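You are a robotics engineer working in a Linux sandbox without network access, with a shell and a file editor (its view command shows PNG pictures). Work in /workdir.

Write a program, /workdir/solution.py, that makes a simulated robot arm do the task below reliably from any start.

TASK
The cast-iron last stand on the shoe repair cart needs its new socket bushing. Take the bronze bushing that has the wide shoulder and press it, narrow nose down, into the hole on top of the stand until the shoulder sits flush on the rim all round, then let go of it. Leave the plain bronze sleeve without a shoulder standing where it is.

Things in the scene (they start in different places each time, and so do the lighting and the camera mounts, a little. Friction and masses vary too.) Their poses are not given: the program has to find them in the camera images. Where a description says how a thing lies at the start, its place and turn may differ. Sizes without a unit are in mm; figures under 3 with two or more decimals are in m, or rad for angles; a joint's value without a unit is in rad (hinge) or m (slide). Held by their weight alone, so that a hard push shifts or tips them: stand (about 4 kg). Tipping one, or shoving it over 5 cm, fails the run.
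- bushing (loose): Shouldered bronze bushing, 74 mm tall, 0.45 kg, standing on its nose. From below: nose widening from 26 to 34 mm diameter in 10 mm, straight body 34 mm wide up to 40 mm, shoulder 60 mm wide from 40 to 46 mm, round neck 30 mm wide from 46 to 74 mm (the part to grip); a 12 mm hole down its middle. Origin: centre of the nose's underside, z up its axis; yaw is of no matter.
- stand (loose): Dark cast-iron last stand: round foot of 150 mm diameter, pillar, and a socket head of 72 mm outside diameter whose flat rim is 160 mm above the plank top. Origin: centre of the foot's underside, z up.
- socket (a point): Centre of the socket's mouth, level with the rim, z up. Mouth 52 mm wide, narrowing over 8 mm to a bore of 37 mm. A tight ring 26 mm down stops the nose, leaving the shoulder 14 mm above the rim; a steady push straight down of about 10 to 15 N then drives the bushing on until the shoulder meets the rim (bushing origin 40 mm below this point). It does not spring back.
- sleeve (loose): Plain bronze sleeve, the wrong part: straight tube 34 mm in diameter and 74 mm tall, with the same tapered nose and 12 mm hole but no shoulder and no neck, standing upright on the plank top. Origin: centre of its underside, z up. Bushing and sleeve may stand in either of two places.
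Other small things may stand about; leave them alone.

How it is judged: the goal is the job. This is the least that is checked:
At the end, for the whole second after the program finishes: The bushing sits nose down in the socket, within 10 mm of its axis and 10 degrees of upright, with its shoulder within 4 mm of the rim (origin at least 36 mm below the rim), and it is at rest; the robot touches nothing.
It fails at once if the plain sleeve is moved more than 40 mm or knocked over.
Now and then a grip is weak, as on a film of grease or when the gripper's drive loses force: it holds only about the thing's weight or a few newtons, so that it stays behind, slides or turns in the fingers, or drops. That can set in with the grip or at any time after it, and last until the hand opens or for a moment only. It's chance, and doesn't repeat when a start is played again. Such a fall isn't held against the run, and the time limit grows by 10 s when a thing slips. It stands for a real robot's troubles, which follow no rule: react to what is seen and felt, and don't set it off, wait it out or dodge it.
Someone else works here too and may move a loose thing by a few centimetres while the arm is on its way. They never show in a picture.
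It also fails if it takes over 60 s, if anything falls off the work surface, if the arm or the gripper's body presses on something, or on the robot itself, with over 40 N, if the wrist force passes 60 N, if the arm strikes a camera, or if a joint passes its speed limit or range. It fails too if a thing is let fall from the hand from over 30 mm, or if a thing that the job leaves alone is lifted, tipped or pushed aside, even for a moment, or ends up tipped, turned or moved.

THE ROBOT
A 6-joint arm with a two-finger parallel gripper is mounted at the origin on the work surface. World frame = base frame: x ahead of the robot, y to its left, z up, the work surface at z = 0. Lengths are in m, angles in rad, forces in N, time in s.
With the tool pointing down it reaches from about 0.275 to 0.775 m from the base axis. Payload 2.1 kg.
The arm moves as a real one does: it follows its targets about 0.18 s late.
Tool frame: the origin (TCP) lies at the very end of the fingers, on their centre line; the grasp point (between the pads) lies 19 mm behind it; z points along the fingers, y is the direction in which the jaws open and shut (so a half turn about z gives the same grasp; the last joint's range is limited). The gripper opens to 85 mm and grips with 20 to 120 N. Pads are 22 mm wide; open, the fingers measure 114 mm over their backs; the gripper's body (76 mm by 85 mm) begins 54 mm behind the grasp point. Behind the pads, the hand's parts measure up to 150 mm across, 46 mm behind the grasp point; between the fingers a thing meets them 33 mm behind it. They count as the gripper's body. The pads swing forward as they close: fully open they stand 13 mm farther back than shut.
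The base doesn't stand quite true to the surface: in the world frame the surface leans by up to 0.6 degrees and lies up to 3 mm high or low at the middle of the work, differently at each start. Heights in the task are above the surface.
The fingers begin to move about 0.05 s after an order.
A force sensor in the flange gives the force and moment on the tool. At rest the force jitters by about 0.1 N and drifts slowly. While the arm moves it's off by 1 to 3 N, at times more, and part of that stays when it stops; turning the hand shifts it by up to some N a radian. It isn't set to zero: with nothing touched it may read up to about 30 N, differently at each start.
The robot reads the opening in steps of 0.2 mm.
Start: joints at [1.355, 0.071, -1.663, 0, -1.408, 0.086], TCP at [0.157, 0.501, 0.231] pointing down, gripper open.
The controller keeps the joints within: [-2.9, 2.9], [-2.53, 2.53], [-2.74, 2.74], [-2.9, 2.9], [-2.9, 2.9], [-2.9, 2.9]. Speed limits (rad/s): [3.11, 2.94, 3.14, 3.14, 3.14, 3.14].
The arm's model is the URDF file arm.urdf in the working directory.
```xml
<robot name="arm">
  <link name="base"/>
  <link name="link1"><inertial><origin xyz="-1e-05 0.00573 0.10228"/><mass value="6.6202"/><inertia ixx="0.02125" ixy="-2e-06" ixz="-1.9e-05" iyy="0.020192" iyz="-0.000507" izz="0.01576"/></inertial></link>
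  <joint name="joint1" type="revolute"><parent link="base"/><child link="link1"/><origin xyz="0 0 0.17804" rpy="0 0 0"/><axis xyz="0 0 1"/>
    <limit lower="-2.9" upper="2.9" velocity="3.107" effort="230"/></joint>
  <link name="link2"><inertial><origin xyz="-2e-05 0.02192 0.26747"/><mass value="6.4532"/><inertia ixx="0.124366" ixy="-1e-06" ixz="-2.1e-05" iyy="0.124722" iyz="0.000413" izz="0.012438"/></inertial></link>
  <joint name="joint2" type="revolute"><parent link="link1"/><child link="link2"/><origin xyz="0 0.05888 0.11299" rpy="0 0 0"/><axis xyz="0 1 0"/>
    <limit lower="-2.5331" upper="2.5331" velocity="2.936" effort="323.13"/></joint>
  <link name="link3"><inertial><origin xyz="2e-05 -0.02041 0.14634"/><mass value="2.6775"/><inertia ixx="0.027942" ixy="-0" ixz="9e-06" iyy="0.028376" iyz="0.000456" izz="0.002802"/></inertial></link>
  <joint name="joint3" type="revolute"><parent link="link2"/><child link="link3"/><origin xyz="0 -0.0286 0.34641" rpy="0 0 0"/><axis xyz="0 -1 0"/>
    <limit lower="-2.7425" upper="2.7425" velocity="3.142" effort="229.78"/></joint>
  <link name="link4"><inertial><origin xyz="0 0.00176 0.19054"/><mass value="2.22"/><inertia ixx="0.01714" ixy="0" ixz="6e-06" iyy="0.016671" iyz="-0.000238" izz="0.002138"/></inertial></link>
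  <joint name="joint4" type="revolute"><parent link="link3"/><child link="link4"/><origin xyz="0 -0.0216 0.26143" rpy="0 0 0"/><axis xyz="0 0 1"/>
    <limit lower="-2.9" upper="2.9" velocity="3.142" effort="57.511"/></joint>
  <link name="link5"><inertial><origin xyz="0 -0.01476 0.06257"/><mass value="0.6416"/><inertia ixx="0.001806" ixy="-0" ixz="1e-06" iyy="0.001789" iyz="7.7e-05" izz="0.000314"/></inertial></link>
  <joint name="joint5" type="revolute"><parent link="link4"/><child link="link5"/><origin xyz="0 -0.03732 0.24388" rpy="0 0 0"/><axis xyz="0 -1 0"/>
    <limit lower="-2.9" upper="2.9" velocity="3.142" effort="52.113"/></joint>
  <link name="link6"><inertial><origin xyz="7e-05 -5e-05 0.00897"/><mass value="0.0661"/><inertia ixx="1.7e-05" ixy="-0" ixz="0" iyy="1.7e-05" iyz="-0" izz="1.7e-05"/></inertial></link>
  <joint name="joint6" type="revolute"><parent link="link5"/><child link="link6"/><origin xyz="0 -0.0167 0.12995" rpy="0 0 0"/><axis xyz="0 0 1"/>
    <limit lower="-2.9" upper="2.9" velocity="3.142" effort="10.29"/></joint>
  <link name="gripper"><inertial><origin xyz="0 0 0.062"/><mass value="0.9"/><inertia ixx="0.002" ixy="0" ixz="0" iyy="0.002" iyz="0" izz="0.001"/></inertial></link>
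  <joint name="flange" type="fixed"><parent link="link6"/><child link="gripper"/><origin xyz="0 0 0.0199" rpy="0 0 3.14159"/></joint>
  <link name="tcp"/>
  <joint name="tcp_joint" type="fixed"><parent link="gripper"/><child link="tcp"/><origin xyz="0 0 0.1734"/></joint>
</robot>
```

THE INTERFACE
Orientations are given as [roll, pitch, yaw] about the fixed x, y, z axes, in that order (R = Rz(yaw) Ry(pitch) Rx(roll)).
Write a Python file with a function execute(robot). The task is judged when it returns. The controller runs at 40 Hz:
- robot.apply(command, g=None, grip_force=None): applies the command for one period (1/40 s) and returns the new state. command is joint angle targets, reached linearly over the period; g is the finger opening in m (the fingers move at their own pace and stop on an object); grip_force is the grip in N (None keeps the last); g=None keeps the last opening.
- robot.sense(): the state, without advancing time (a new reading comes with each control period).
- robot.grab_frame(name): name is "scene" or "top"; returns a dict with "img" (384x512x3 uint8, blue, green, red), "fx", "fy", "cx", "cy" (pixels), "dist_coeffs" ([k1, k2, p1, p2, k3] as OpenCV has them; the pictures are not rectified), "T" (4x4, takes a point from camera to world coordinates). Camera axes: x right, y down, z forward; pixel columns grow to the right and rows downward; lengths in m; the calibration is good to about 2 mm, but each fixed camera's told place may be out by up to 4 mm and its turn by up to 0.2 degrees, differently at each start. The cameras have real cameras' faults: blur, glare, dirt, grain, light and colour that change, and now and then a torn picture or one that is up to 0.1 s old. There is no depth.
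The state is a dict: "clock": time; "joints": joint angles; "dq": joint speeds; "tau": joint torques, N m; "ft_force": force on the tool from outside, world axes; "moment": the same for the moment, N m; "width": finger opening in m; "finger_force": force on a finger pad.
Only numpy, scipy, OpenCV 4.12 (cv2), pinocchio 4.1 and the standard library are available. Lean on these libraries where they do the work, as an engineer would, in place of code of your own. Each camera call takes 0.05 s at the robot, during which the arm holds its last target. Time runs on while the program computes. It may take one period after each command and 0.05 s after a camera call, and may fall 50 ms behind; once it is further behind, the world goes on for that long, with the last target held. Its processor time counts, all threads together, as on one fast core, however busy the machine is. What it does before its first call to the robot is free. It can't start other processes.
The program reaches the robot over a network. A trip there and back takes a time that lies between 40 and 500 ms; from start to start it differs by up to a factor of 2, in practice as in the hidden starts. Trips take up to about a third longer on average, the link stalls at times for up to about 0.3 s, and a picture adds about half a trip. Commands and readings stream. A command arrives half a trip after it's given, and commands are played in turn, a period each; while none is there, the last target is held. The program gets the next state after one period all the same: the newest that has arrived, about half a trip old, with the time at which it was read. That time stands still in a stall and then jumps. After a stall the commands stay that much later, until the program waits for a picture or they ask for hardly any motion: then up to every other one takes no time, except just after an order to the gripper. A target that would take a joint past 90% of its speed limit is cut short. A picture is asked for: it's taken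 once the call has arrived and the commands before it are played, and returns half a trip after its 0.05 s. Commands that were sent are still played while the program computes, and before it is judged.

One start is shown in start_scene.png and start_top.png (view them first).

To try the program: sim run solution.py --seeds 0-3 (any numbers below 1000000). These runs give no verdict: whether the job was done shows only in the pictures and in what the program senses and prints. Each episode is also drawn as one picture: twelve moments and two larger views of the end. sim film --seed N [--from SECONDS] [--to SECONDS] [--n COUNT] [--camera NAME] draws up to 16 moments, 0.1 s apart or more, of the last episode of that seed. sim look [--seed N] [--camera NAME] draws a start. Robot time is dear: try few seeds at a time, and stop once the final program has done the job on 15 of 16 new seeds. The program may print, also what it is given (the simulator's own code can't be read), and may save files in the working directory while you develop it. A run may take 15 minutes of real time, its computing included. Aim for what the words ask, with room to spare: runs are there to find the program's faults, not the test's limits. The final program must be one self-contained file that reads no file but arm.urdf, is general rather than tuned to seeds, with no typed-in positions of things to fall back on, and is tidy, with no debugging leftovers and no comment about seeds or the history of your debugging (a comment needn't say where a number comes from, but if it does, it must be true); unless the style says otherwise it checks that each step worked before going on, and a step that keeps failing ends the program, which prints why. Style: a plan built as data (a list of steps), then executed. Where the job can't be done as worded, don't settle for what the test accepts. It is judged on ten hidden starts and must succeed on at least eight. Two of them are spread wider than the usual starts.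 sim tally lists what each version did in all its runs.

View /workdir/start_scene.png

View /workdir/start_top.png

```bash
cd /workdir; ls -la; sim --help; sim run --help; sim look --help; sim film --help; nproc; python3 -c "import matplotlib; print(1)"
```

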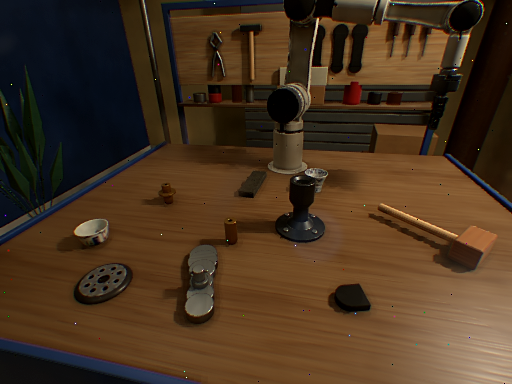

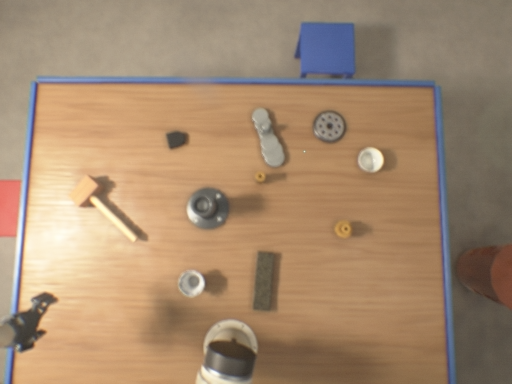

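```text
total 456
drwxr-xr-x  3 agent agent   4096 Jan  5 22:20 .
drwxr-xr-x 23 root  root    4096 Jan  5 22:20 ..
-rw-r--r--  1 agent agent   3038 Jan  1  1970 arm.urdf
drwxr-xr-x  2 agent agent   4096 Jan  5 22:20 pics
-rw-r--r--  1 agent agent 227765 Jan  1  1970 start_scene.png
-rw-r--r--  1 agent agent 217266 Jan  1  1970 start_top.png
usage: sim [-h] {run,look,film,tally} ...

positional arguments:
  {run,look,film,tally}

options:
  -h, --help            show this help message and exit
usage: sim run [-h] [--seeds SEEDS] [--film] program

positional arguments:
  program

options:
  -h, --help     show this help message and exit
  --seeds SEEDS
  --film
usage: sim look [-h] [--seed SEED] [--camera CAMERA]

options:
  -h, --help       show this help message and exit
  --seed SEED
  --camera CAMERA
usage: sim film [-h] [--seed SEED] [--from START] [--to STOP] [--n N]
                [--camera CAMERA]

options:
  -h, --help       show this help message and exit
  --seed SEED
  --from START
  --to STOP
  --n N
  --camera CAMERA
4
Traceback (most recent call last):
  File "<string>", line 1, in <module>
    import matplotlib; print(1)
    ^^^^^^^^^^^^^^^^^
ModuleNotFoundError: No module named 'matplotlib'
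```

```bash
cd /workdir; mkdir -p data; cat > grab.py <<'E'
import numpy as np, pickle, time, os
def execute(robot):
    s=robot.sense(); print(s)
    fr=[]
    for i in range(4):
        for n in ("scene","top"):
            f=robot.grab_frame(n); f['name']=n; fr.append(f)
            print(n, robot.sense()['clock'])
    for f in fr[:2]: print({k:v for k,v in f.items() if k!='img'})
    k=abs(int(fr[0]['T'][0,3]*1e7))
    print('key',k)
    pickle.dump(fr,open(f'data/g{k}.pkl','wb'))
E
sim run grab.py --seeds 0-2; for s in 3 4; do sim look --seed $s; done; ls pics data
```

```text
seed 0: ran (3.19 s)
  peaks (forces smoothed over 0.04 s; joint_speed as a share of its limit): {'wrist_N': 0.03, 'joint_speed': 0.0}
  printed:
    {'clock': 0.0, 'joints': array([ 1.35449511e+00,  7.06262658e-02, -1.66332456e+00,  7.13049526e-05,
           -1.40770652e+00,  8.64863060e-02]), 'dq': array([ 3.36626468e-04, -5.01935023e-04, -9.80736344e-05, -6.83921367e-04,
           -1.68730132e-03, -1.04762495e-04]), 'tau': array([ 1.30988401e-02, -2.80388720e+01,  2.39489051e+01, -8.11532867e-01,
           -1.34931170e-02,  1.24117682e-02]), 'ft_force': array([  6.34608358,  12.11309844, -20.28407607]), 'moment': array([ 0.30476082, -0.38198747, -0.13210975]), 'finger_force': 0.0, 'width': 0.08547}
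    scene 0.1667
    top 0.3917
    scene 0.65
    top 0.8583
    scene 1.1083
    top 1.3083
    scene 1.5833
    top 1.825
    {'fx': 263.6088888888889, 'fy': 263.6088888888889, 'cx': 255.5, 'cy': 191.5, 'dist_coeffs': array([-0.0091,  0.0116,  0.    ,  0.    ,  0.    ]), 'T': array([[-0.23183158,  0.4811235 , -0.84544325,  1.15796171],
           [ 0.97268607,  0.1250723 , -0.19554727,  0.09284466],
           [ 0.01165915, -0.8676849 , -0.49697784,  0.47947663],
           [ 0.        ,  0.        ,  0.        ,  1.        ]]), 'name': 'scene'}
    {'fx': 347.288, 'fy': 346.856, 'cx': 252.36399999999998, 'cy': 193.084, 'dist_coeffs': array([-0.05518,  0.06231, -0.00017,  0.00153, -0.02112]), 'T': array([[-0.00589654, -0.98853175,  0.15089803,  0.36775742],
           [-0.99997634,  0.00636346,  0.00261159, -0.0701466 ],
           [-0.00354187, -0.15087906, -0.98854588,  1.24617009],
           [ 0.        ,  0.        ,  0.        ,  1.        ]]), 'name': 'top'}
    key 11579617
seed 1: ran (3.38 s)
  peaks (forces smoothed over 0.04 s; joint_speed as a share of its limit): {'wrist_N': 0.03, 'joint_speed': 0.0}
  printed:
    {'clock': 0.0, 'joints': array([ 1.35450510e+00,  7.06327294e-02, -1.66374593e+00,  6.71210039e-05,
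           -1.40770702e+00,  8.65029554e-02]), 'dq': array([-1.19478994e-04, -4.50656059e-05, -1.40723649e-03, -2.00074340e-05,
            1.27462256e-03,  5.28249846e-04]), 'tau': array([ -0.17759582, -27.81652077,  21.40828085,  -0.82288911,
             0.03818651,   0.02891739]), 'ft_force': array([  1.78061334, -11.60771397,  -5.23214067]), 'moment': array([-0.12572957,  0.04396359, -0.13092387]), 'finger_force': 0.0, 'width': 0.08547}
    scene 0.1917
    top 0.4417
    scene 0.7167
    top 0.9583
    scene 1.225
    top 1.4667
    scene 1.7333
    top 2.025
    {'fx': 263.6088888888889, 'fy': 263.6088888888889, 'cx': 255.5, 'cy': 191.5, 'dist_coeffs': array([-0.0091,  0.0116,  0.    ,  0.    ,  0.    ]), 'T': array([[-0.1842192 ,  0.44642201, -0.87565443,  1.16383826],
           [ 0.98285807,  0.09028674, -0.16074302,  0.07149633],
           [ 0.00730076, -0.89025597, -0.45540203,  0.43577198],
           [ 0.        ,  0.        ,  0.        ,  1.        ]]), 'name': 'scene'}
    {'fx': 347.288, 'fy': 346.856, 'cx': 252.36399999999998, 'cy': 193.084, 'dist_coeffs': array([-0.05518,  0.06231, -0.00017,  0.00153, -0.02112]), 'T': array([[-2.03586091e-02, -9.88412446e-01,  1.50420621e-01,
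             3.62120883e-01],
           [-9.99792461e-01,  2.02395874e-02, -2.32231335e-03,
            -5.30164664e-02],
           [-7.49047888e-04, -1.50436682e-01, -9.88619362e-01,
             1.26816323e+00],
           [ 0.00000000e+00,  0.00000000e+00,  0.00000000e+00,
             1.00000000e+00]]), 'name': 'top'}
    key 11638382
seed 2: ran (3.6 s)
  peaks (forces smoothed over 0.04 s; joint_speed as a share of its limit): {'wrist_N': 0.02, 'joint_speed': 0.0}
  printed:
    {'clock': 0.0, 'joints': array([ 1.35450880e+00,  7.06325307e-02, -1.66374154e+00,  7.05927899e-05,
           -1.40771065e+00,  8.65081249e-02]), 'dq': array([-3.08744310e-04, -6.44623379e-04,  1.41368368e-04,  8.78301867e-05,
           -2.86667309e-04, -1.32710971e-04]), 'tau': array([ 6.36768039e-02, -2.81647262e+01,  2.13393733e+01, -8.08484233e-01,
           -1.58398921e-02, -2.23132820e-02]), 'ft_force': array([ -0.47523192,  -4.37397707, -17.42319848]), 'moment': array([ 0.1405848 ,  0.24264308, -0.06384534]), 'finger_force': 0.0, 'width': 0.08547}
    scene 0.2583
    top 0.5333
    scene 0.7833
    top 1.075
    scene 1.3583
    top 1.6583
    scene 1.9333
    top 2.2083
    {'fx': 263.6088888888889, 'fy': 263.6088888888889, 'cx': 255.5, 'cy': 191.5, 'dist_coeffs': array([-0.0091,  0.0116,  0.    ,  0.    ,  0.    ]), 'T': array([[-0.24381102,  0.47177042, -0.84734223,  1.17640897],
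           [ 0.96967975,  0.10358077, -0.22134181,  0.09822714],
           [-0.01665416, -0.87561618, -0.48272036,  0.46451726],
           [ 0.        ,  0.        ,  0.        ,  1.        ]]), 'name': 'scene'}
    {'fx': 347.288, 'fy': 346.856, 'cx': 252.36399999999998, 'cy': 193.084, 'dist_coeffs': array([-0.05518,  0.06231, -0.00017,  0.00153, -0.02112]), 'T': array([[ 0.01231711, -0.98780778,  0.15519048,  0.35889855],
           [-0.99970696, -0.01539981, -0.01867735, -0.0450991 ],
           [ 0.02083954, -0.15491495, -0.98770799,  1.27067188],
           [ 0.        ,  0.        ,  0.        ,  1.        ]]), 'name': 'top'}
    key 11764089
3 run
picture: /workdir/pics/look_1.png
picture: /workdir/pics/look_2.png
data:
g11579617.pkl
g11638382.pkl
g11764089.pkl

pics:
look_1.png
look_2.png
```

```bash
cd /workdir; cat > v.py <<'E'
import pickle,glob,cv2,numpy as np
rows=[]
for p in sorted(glob.glob('data/g*.pkl')):
    fr=pickle.load(open(p,'rb'))
    rows.append(np.hstack([f['img'] for f in fr[:4]]))
cv2.imwrite('pics/a.png',np.vstack(rows))
E
python3 v.py; python3 -c "
import cv2;print(cv2.imread('pics/look_1.png').shape)"
```

View /workdir/pics/a.png

View /workdir/pics/look_1.png

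```text
(384, 512, 3)
```

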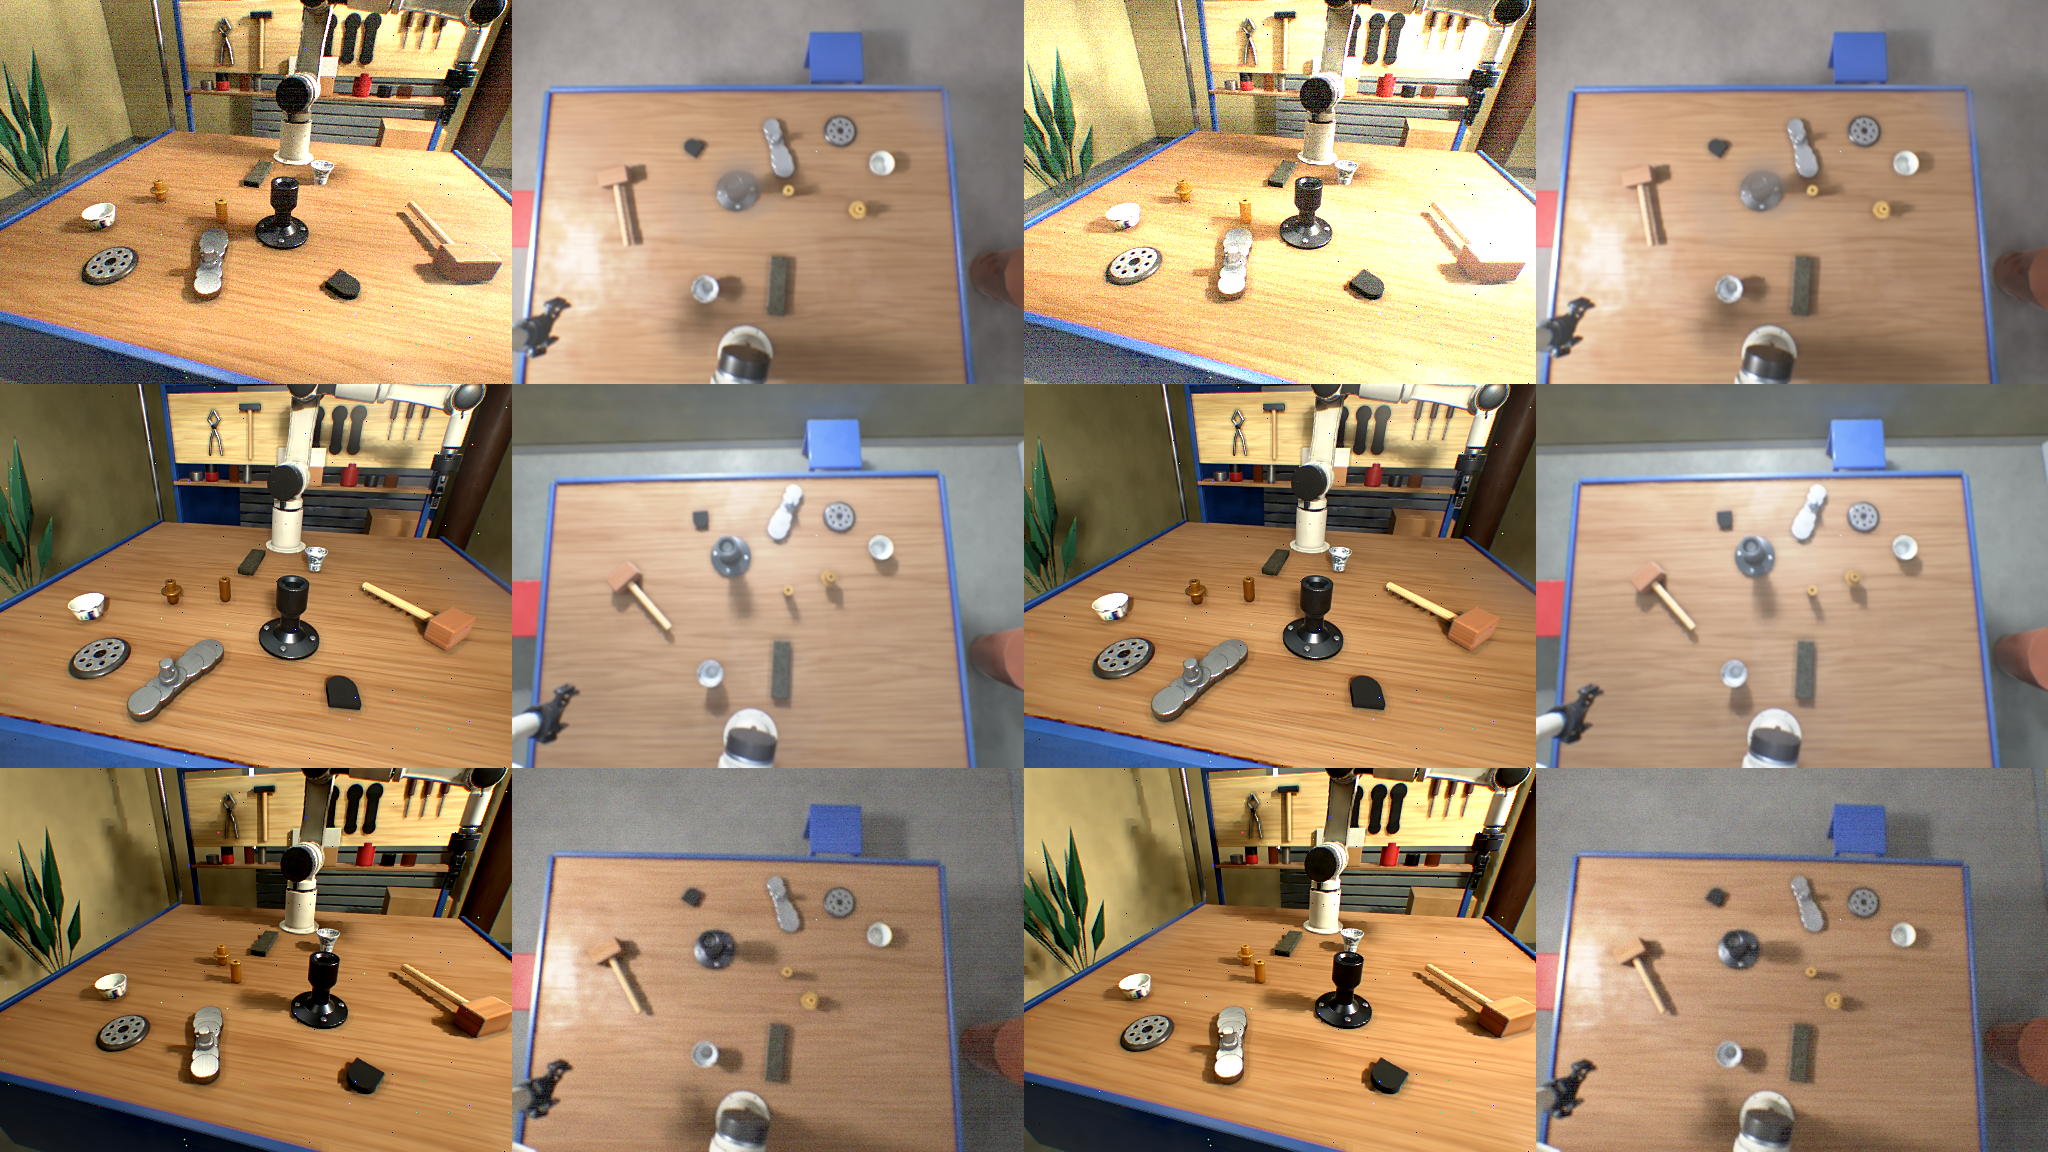

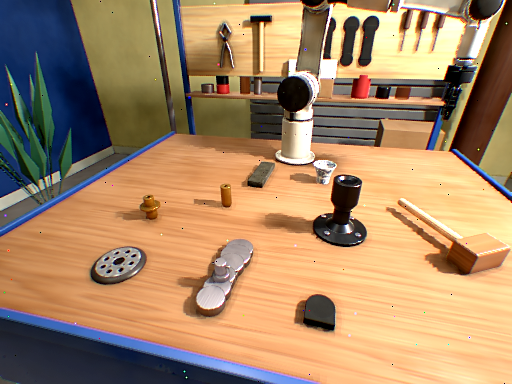

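```bash
cd /workdir; cat > grab.py <<'E'
import numpy as np, pickle, time, os
def execute(robot):
    fr=[]
    for i in range(3):
        for n in ("scene","top"):
            f=robot.grab_frame(n); f['name']=n; fr.append(f)
    k=abs(int(fr[0]['T'][0,3]*1e7))
    print('key',k, robot.sense()['clock'])
    pickle.dump(fr,open(f'data/g{k}.pkl','wb'))
E
sim run grab.py --seeds 3-11 | grep key
cat > v.py <<'E'
import pickle,glob,cv2,numpy as np
rows=[]
for p in sorted(glob.glob('data/g*.pkl')):
    fr=pickle.load(open(p,'rb'))
    im=np.hstack([fr[0]['img'][150:300,110:390],fr[1]['img'][130:280,150:400]])
    im=cv2.resize(im,None,fx=2,fy=2,interpolation=cv2.INTER_CUBIC)
    cv2.putText(im,p[6:-4],(5,20),0,.6,(0,0,255),2)
    rows.append(im)
cv2.imwrite('pics/a.png',np.hstack([np.vstack(rows[:6]),np.vstack(rows[6:])]))
E
python3 v.py
```

View /workdir/pics/a.png

```text
    key 11717668 1.55
    key 11760050 1.7667
    key 11634464 1.9333
    key 11626931 1.4583
    key 11486592 1.275
    key 11902299 1.6833
    key 11696438 1.5
    key 11645420 1.6417
    key 11511817 1.275
```

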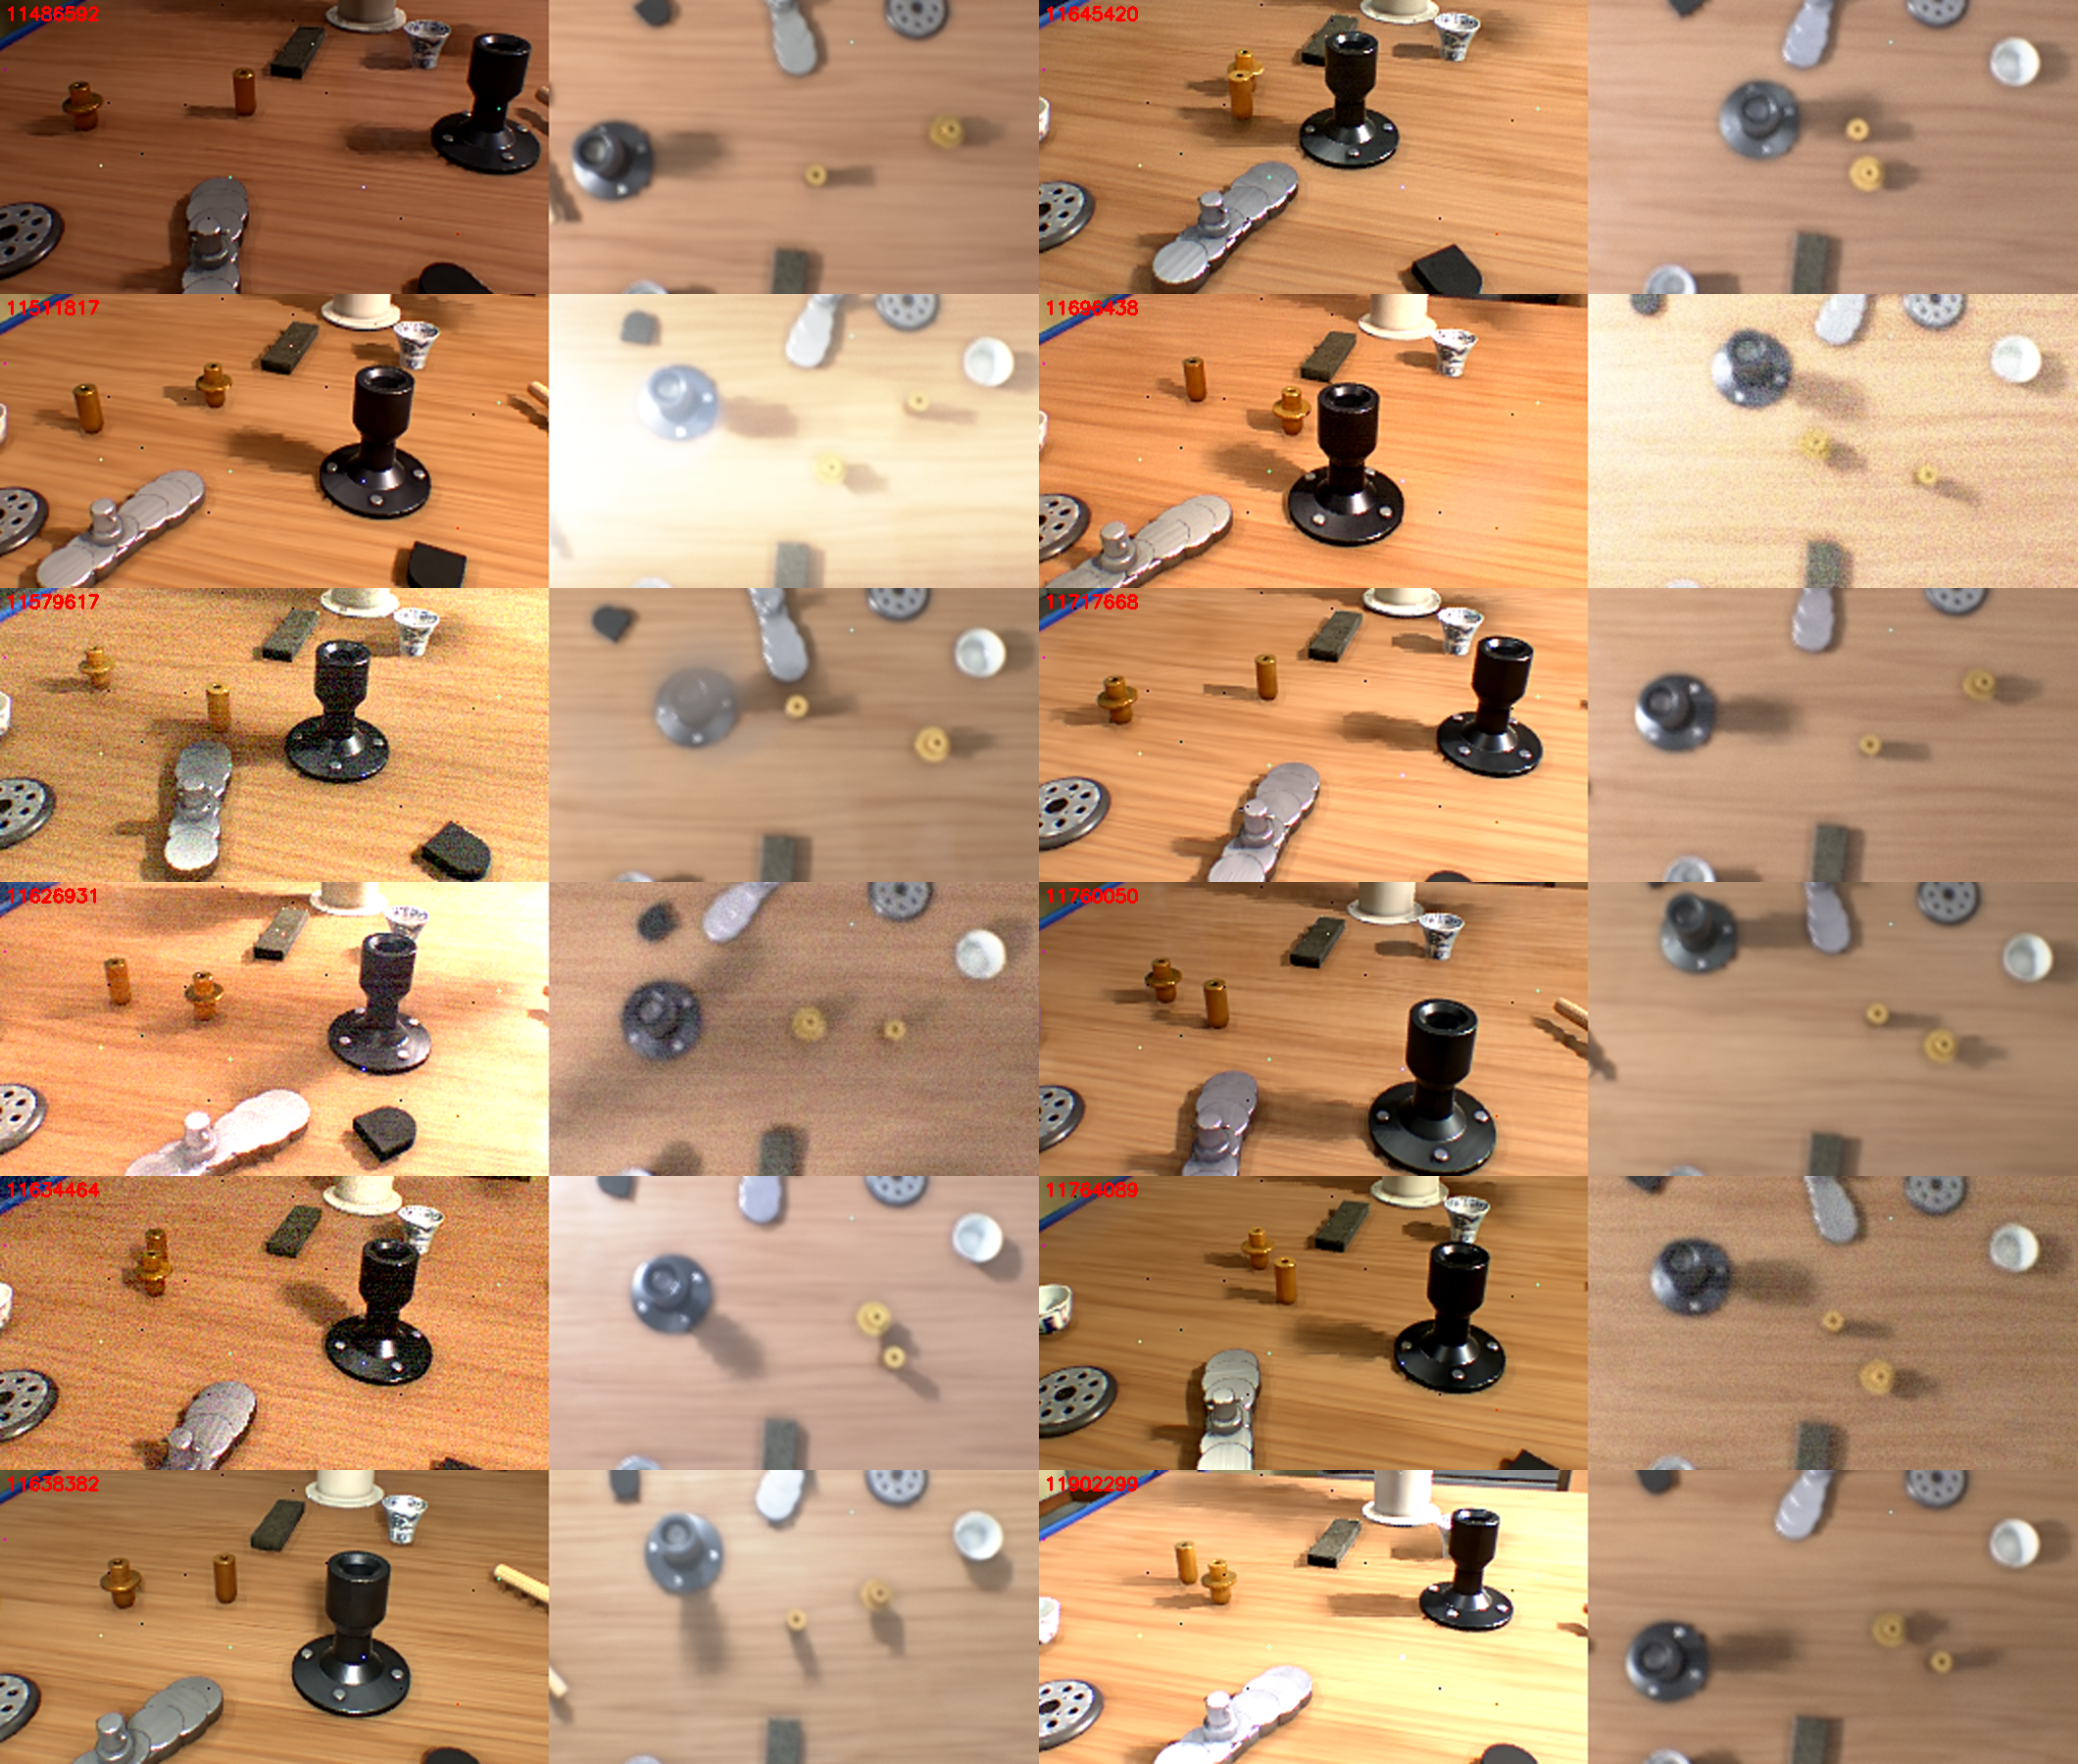

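```bash
cd /workdir; cat > v.py <<'E'
import pickle,glob,cv2,numpy as np
rows=[]
for p in sorted(glob.glob('data/g*.pkl')):
    fr=pickle.load(open(p,'rb'))
    row=[]
    for k,sl in ((0,np.s_[150:260,120:290]),(1,np.s_[150:260,180:370])):
        im=np.mean([f['img'] for f in fr[k::2][:2]],0).astype(np.float32)
        bg=cv2.resize(cv2.medianBlur(cv2.resize(im.astype(np.uint8),None,fx=.25,fy=.25,interpolation=cv2.INTER_AREA),17),(512,384)).astype(np.float32)
        s=cv2.GaussianBlur(im,(0,0),.7)
        L=np.log(s+12)-np.log(bg+12)
        B,G,R=L[...,0],L[...,1],L[...,2]
        g=lambda x,sc: cv2.cvtColor(np.clip(128+x*sc,0,255).astype(np.uint8),cv2.COLOR_GRAY2BGR)[sl]
        row+=[im.astype(np.uint8)[sl],g(G-B,200),g(R-G,300)]
    rows.append(np.hstack(row))
cv2.imwrite('pics/a.png',cv2.resize(np.vstack(rows),None,fx=1.6,fy=1.6,interpolation=cv2.INTER_CUBIC))
E
python3 v.py
```

View /workdir/pics/a.png

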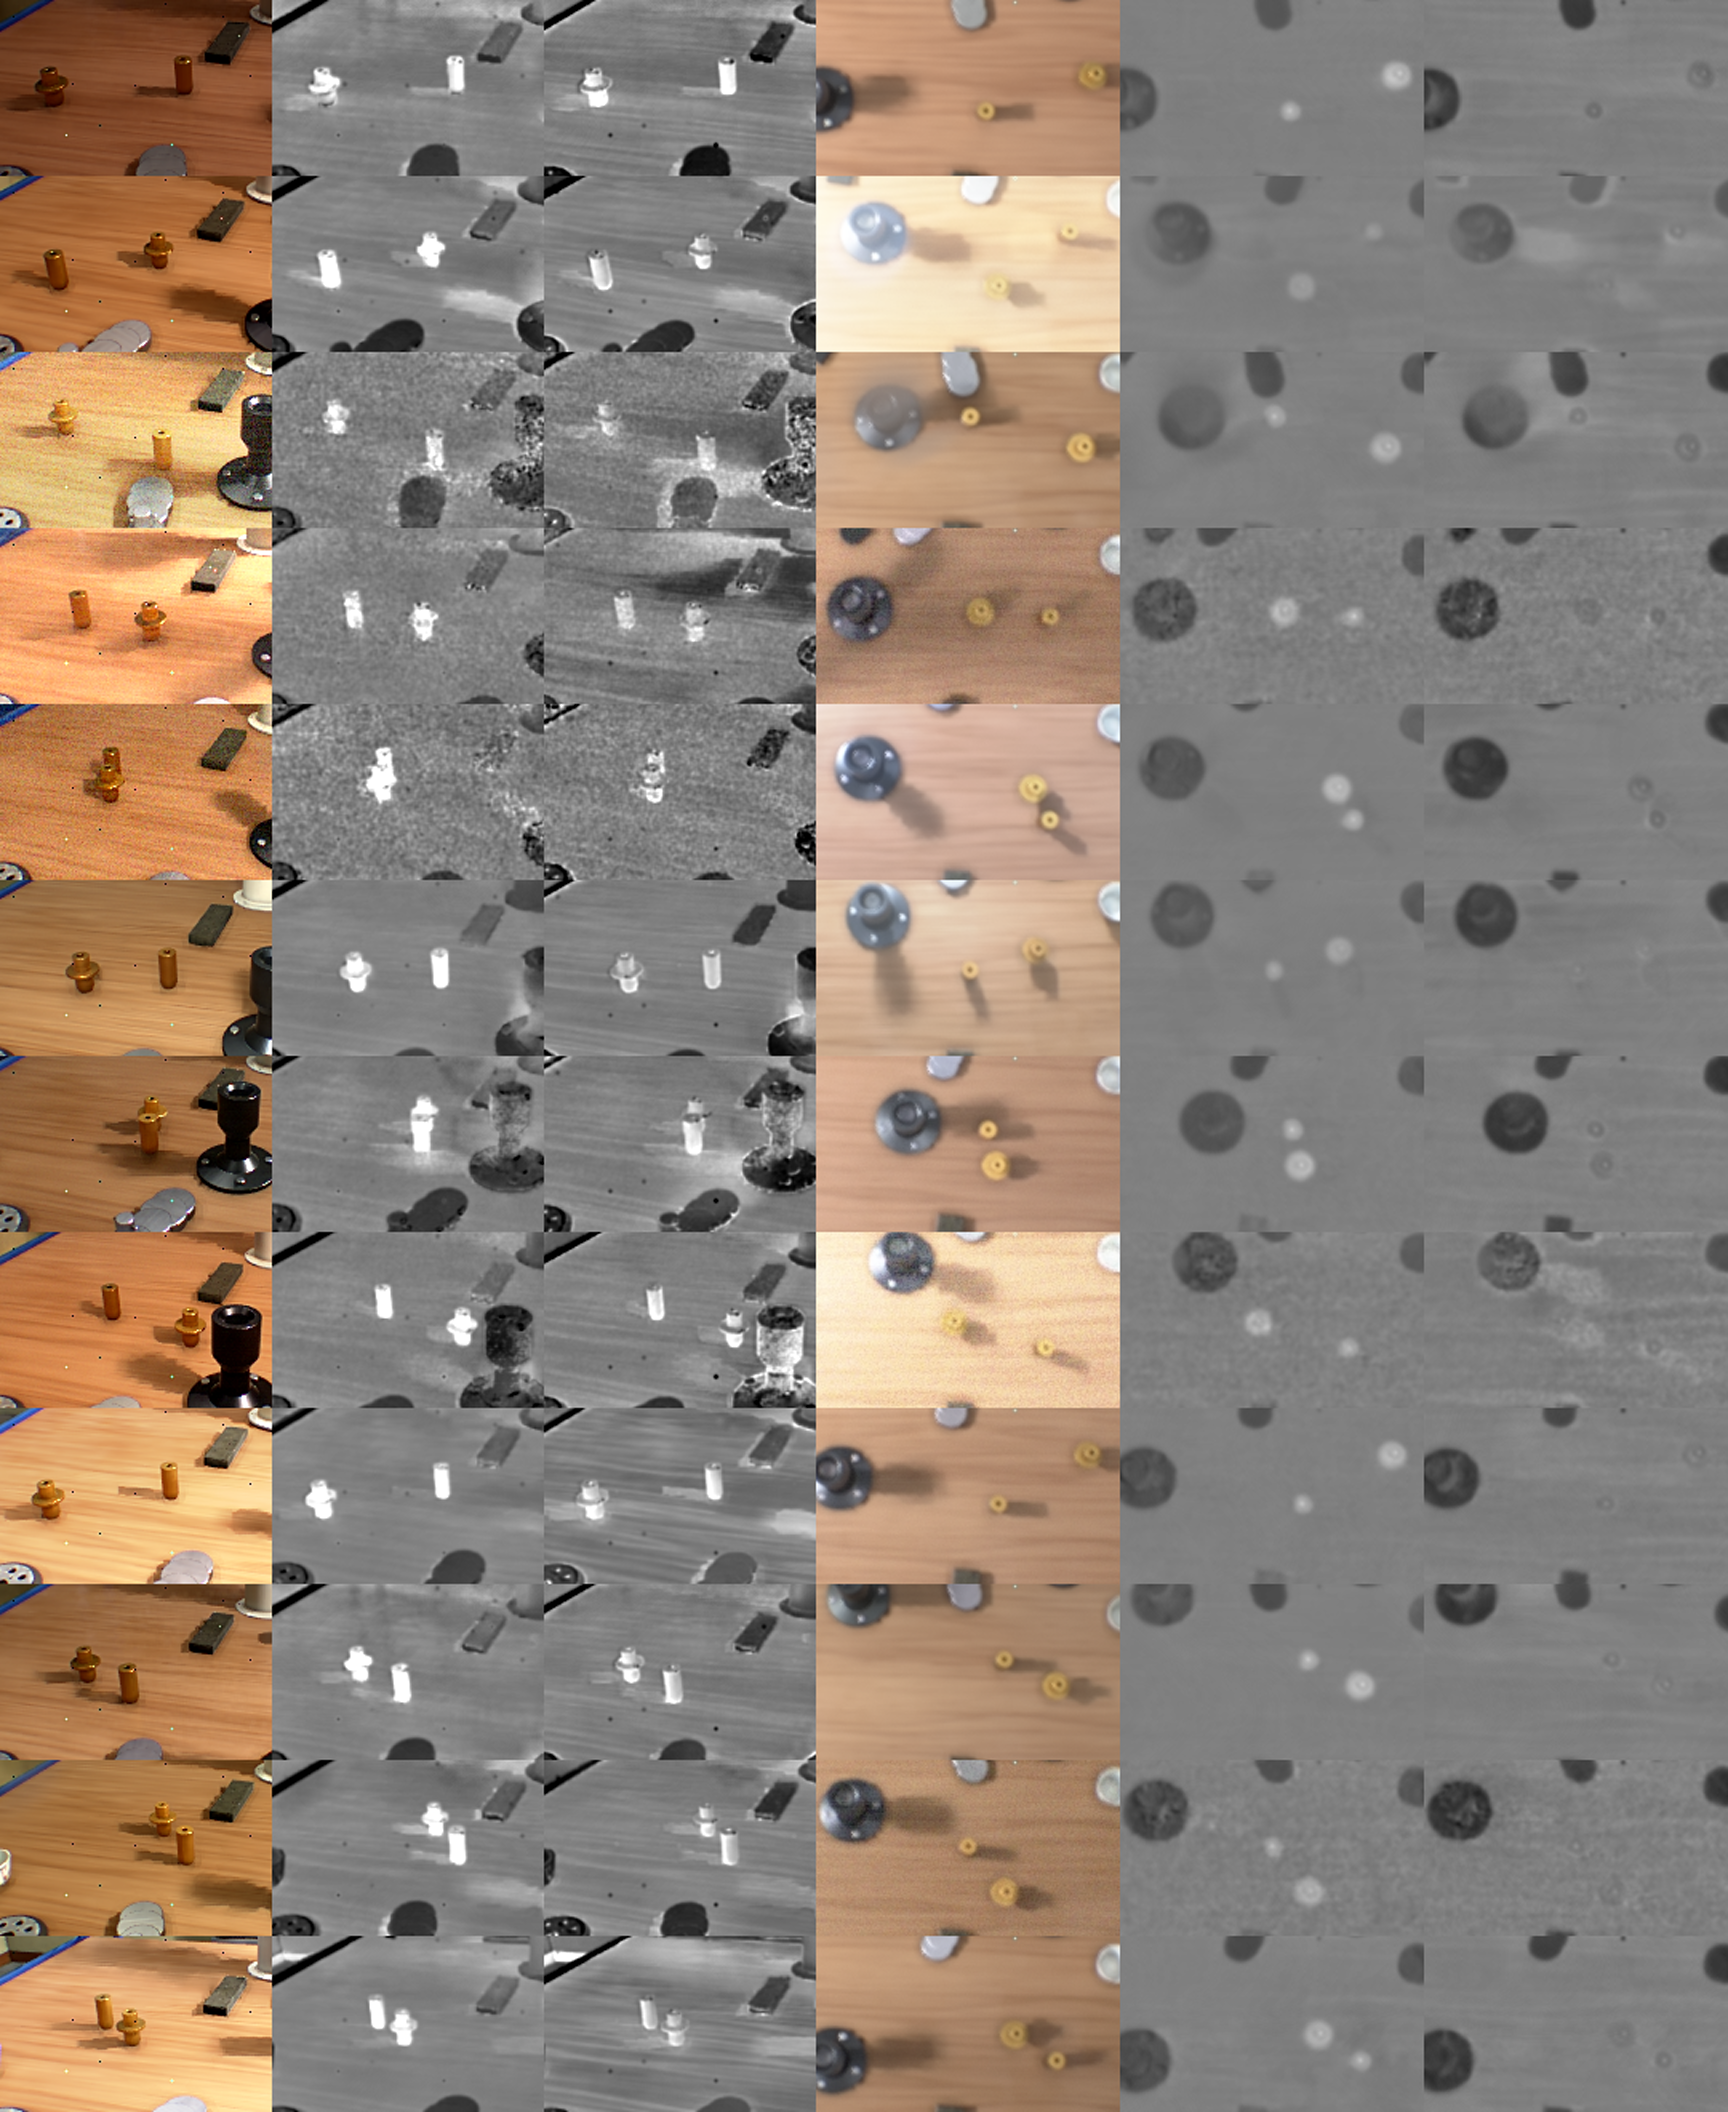

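```bash
cd /workdir; cat > vis.py <<'E'
import cv2
import numpy as np
from scipy.optimize import least_squares
cv2.setNumThreads(1)
UP = np.array([0.0, 0.0, 1.0])
BUSHING = [[(0, 13), (10, 17), (40, 17)], [(40, 30), (46, 30)], [(46, 15), (74, 15)]]
SLEEVE = [[(0, 13), (10, 17), (74, 17)]]
STAND = [[(0, 75), (10, 75)], [(10, 42), (34, 20)], [(34, 20), (90, 20)], [(86, 20), (100, 36), (160, 36)]]

def unit(v):
    return v / np.linalg.norm(v)

def rings(shape, origin, axis=UP, n=24):
    u = unit(np.cross(axis, [1.0, 0, 0] if abs(axis[0]) < 0.8 else [0, 1.0, 0]))
    a = np.linspace(0, 2 * np.pi, n, endpoint=False)[:, None]
    circle = np.cos(a) * u + np.sin(a) * np.cross(axis, u)
    return [np.vstack([origin + 1e-3 * (z * axis + r * circle) for z, r in part]) for part in shape]

class View:
    def __init__(self, name, frames):
        f = frames[-1]
        self.name = name
        self.K = np.array([[f["fx"], 0, f["cx"]], [0, f["fy"], f["cy"]], [0, 0, 1]])
        self.dist = np.asarray(f["dist_coeffs"], float)
        self.R, self.eye = f["T"][:3, :3], f["T"][:3, 3]
        self.img=img = np.mean([g["img"] for g in frames], axis=0, dtype=np.float32)
        b, g, r = cv2.split(np.log(cv2.GaussianBlur(img, (0, 0), 0.7) + 20))
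        if name == "top":
            self.maps = {"bronze": g - b - 0.5 * (r - g), "iron": b - r}
            self.blur=1.3
        else:
            self.maps = {"bronze": g - b, "iron": -np.exp(r/2)/8}
            self.blur=0.9
    def project(self, points):
        p = (np.reshape(points, (-1, 3)) - self.eye) @ self.R
        return cv2.projectPoints(p, np.zeros(3), np.zeros(3), self.K, self.dist)[0][:, 0]
    def window(self, solids, margin):
        px = self.project(np.vstack(solids))
        lo = np.clip(np.floor(px.min(0) - margin), 0, (508,380)).astype(int)
        hi = np.clip(np.ceil(px.max(0) + margin), lo+4, (512,384)).astype(int)
        return lo, hi
    def draw(self, solids, window):
        lo, hi = window
        w, h = hi - lo
        canvas = np.zeros((4 * h, 4 * w), np.uint8)
        for s in solids:
            px = ((self.project(s) - lo + 0.5) * 4 - 0.5) * 16
            cv2.fillConvexPoly(canvas, cv2.convexHull(np.round(px).astype(np.int32)), 255, cv2.LINE_8, 4)
        small = cv2.resize(canvas, (w, h), interpolation=cv2.INTER_AREA).astype(np.float32) / 255
        return cv2.GaussianBlur(small, (0, 0), self.blur)
E
cat > prof.py <<'E'
from vis import *
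import pickle,glob
def shape(p): return [[(0,75),(p[0],75)],[(p[0],p[1]),(p[2],p[3])],[(p[2],p[3]),(p[4],p[3])],[(p[4],p[3]),(p[5],36),(160,36)]]
out=[]
for fn in sorted(glob.glob('data/g*.pkl')):
    fr=pickle.load(open(fn,'rb'))
    S,T=View('scene',fr[0::2]),View('top',fr[1::2])
    gx,gy=np.meshgrid(np.arange(.35,.8,.005),np.arange(-.1,.35,.005),indexing='ij')
    px=T.project(np.stack([gx,gy,0*gx+.01],-1)).reshape(*gx.shape,2).astype(np.float32)
    m=cv2.remap(T.maps['iron'],px,None,cv2.INTER_LINEAR)
    k=cv2.getStructuringElement(cv2.MORPH_ELLIPSE,(31,31)).astype(np.float32)
    i=np.argmax(cv2.filter2D(m,-1,k)); o=np.array([gx.flat[i],gy.flat[i],0])
    res=[]
    for V,free in ((T,2),(S,2),(S,9)):
        w=V.window(rings(STAND,o),8); f=V.maps['iron'][w[0][1]:w[1][1],w[0][0]:w[1][0]].ravel()
        p0=np.array([0,0,0,10,42,34,20,86,100.])
        def r(x):
            p=p0.copy(); p[:free]+=x-100
            m=V.draw(rings(shape(p[3:]),o+p[:3]*1e-3),w).ravel()
            A=np.c_[m,np.ones_like(m)].astype(float); return f-A@np.linalg.lstsq(A,f,rcond=None)[0]
        s=least_squares(r,np.full(free,100.),diff_step=.01,jac='3-point',max_nfev=20)
        p=p0.copy(); p[:free]+=s.x-100; res.append(np.round(p[:free],1))
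    print(fn[6:-4],o[:2].round(3),*res)
    im=cv2.resize(np.clip(255*(S.img/255)**.6,0,255).astype(np.uint8)[w[0][1]:w[1][1],w[0][0]:w[1][0]],(300,400),interpolation=cv2.INTER_CUBIC)
    mk=cv2.resize(S.draw(rings(shape(p[3:]),o+p[:3]*1e-3),w),(300,400),interpolation=cv2.INTER_CUBIC)
    cv2.drawContours(im,cv2.findContours((mk>.5).astype(np.uint8),1,1)[0],-1,(0,255,0)); out.append(im)
cv2.imwrite('pics/a.png',np.vstack([np.hstack(out[:6]),np.hstack(out[6:])]))
E
time python3 prof.py
```

View /workdir/pics/a.png

```text
11486592 [0.48  0.215] [ 0.9 -2.3] [-7.  0.] [-11.2   1.   -1.8   7.2  69.  -14.4  21.3  78.1 104. ]
11511817 [0.58  0.095] [ 2.4 -2.3] [13.7 -3.9] [  9.3  -4.   -3.3   8.7   6.  118.1  33.   94.9 124.5]
11579617 [0.565 0.035] [ 1.4 -1.5] [-12.6  -5.7] [ -5.2  -4.9   6.3   8.3  65.5  49.3  21.3 107.8  99.4]
11626931 [0.53 0.1 ] [ 1.2 -1.5] [ 4.  -3.9] [ 3.700e+00 -3.900e+00 -1.000e-01  9.500e+00 -1.730e+01  1.291e+02
  2.720e+01  8.590e+01  1.068e+02]
11634464 [0.56  0.085] [ 1.7 -2.2] [-0.1 -6.3] [ -0.6  -6.2   0.    8.9 -58.3 -38.1  20.9  76.7 101.4]
11638382 [0.635 0.07 ] [ 1.7 -2.3] [ 11.6 -10.5] [  4.7 -10.7  -5.5  10.8  67.3 -20.8  22.7  78.8  97.7]
11645420 [ 0.535 -0.015] [2.8 2.2] [3.3 2.4] [  6.8   2.9   3.3   7.7  34.3  11.8  21.1  77.1 101.3]
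11696438 [0.66 0.01] [-0.7  1.3] [-3.3 -1.4] [-13.   -3.1  -8.3   9.2  -8.3  65.8  20.9  77.4 102.6]
11717668 [0.53  0.175] [-1.9  0.5] [4.1 1. ] [ -9.6   3.3  -9.2   6.1  32.6  77.3  17.6  68.6 105.5]
11760050 [0.7   0.135] [-1.9 -0.3] [-6.5 -4.5] [ -3.2  -4.7   2.7  11.1  -0.8  67.5  20.6  73.8 104.1]
11764089 [0.6  0.12] [-0.4 -1.8] [-3.7 -2.2] [ -8.3  -1.9  -3.    8.8   3.7  92.4  12.2  50.2 105.5]
11902299 [0.42  0.145] [ 0.2 -1. ] [11.3 -1. ] [ -8.7   0.6 -10.3   7.3  23.8 -33.1  21.1  81.   98.4]

real	0m2.534s
user	0m4.322s
sys	0m0.231s
```

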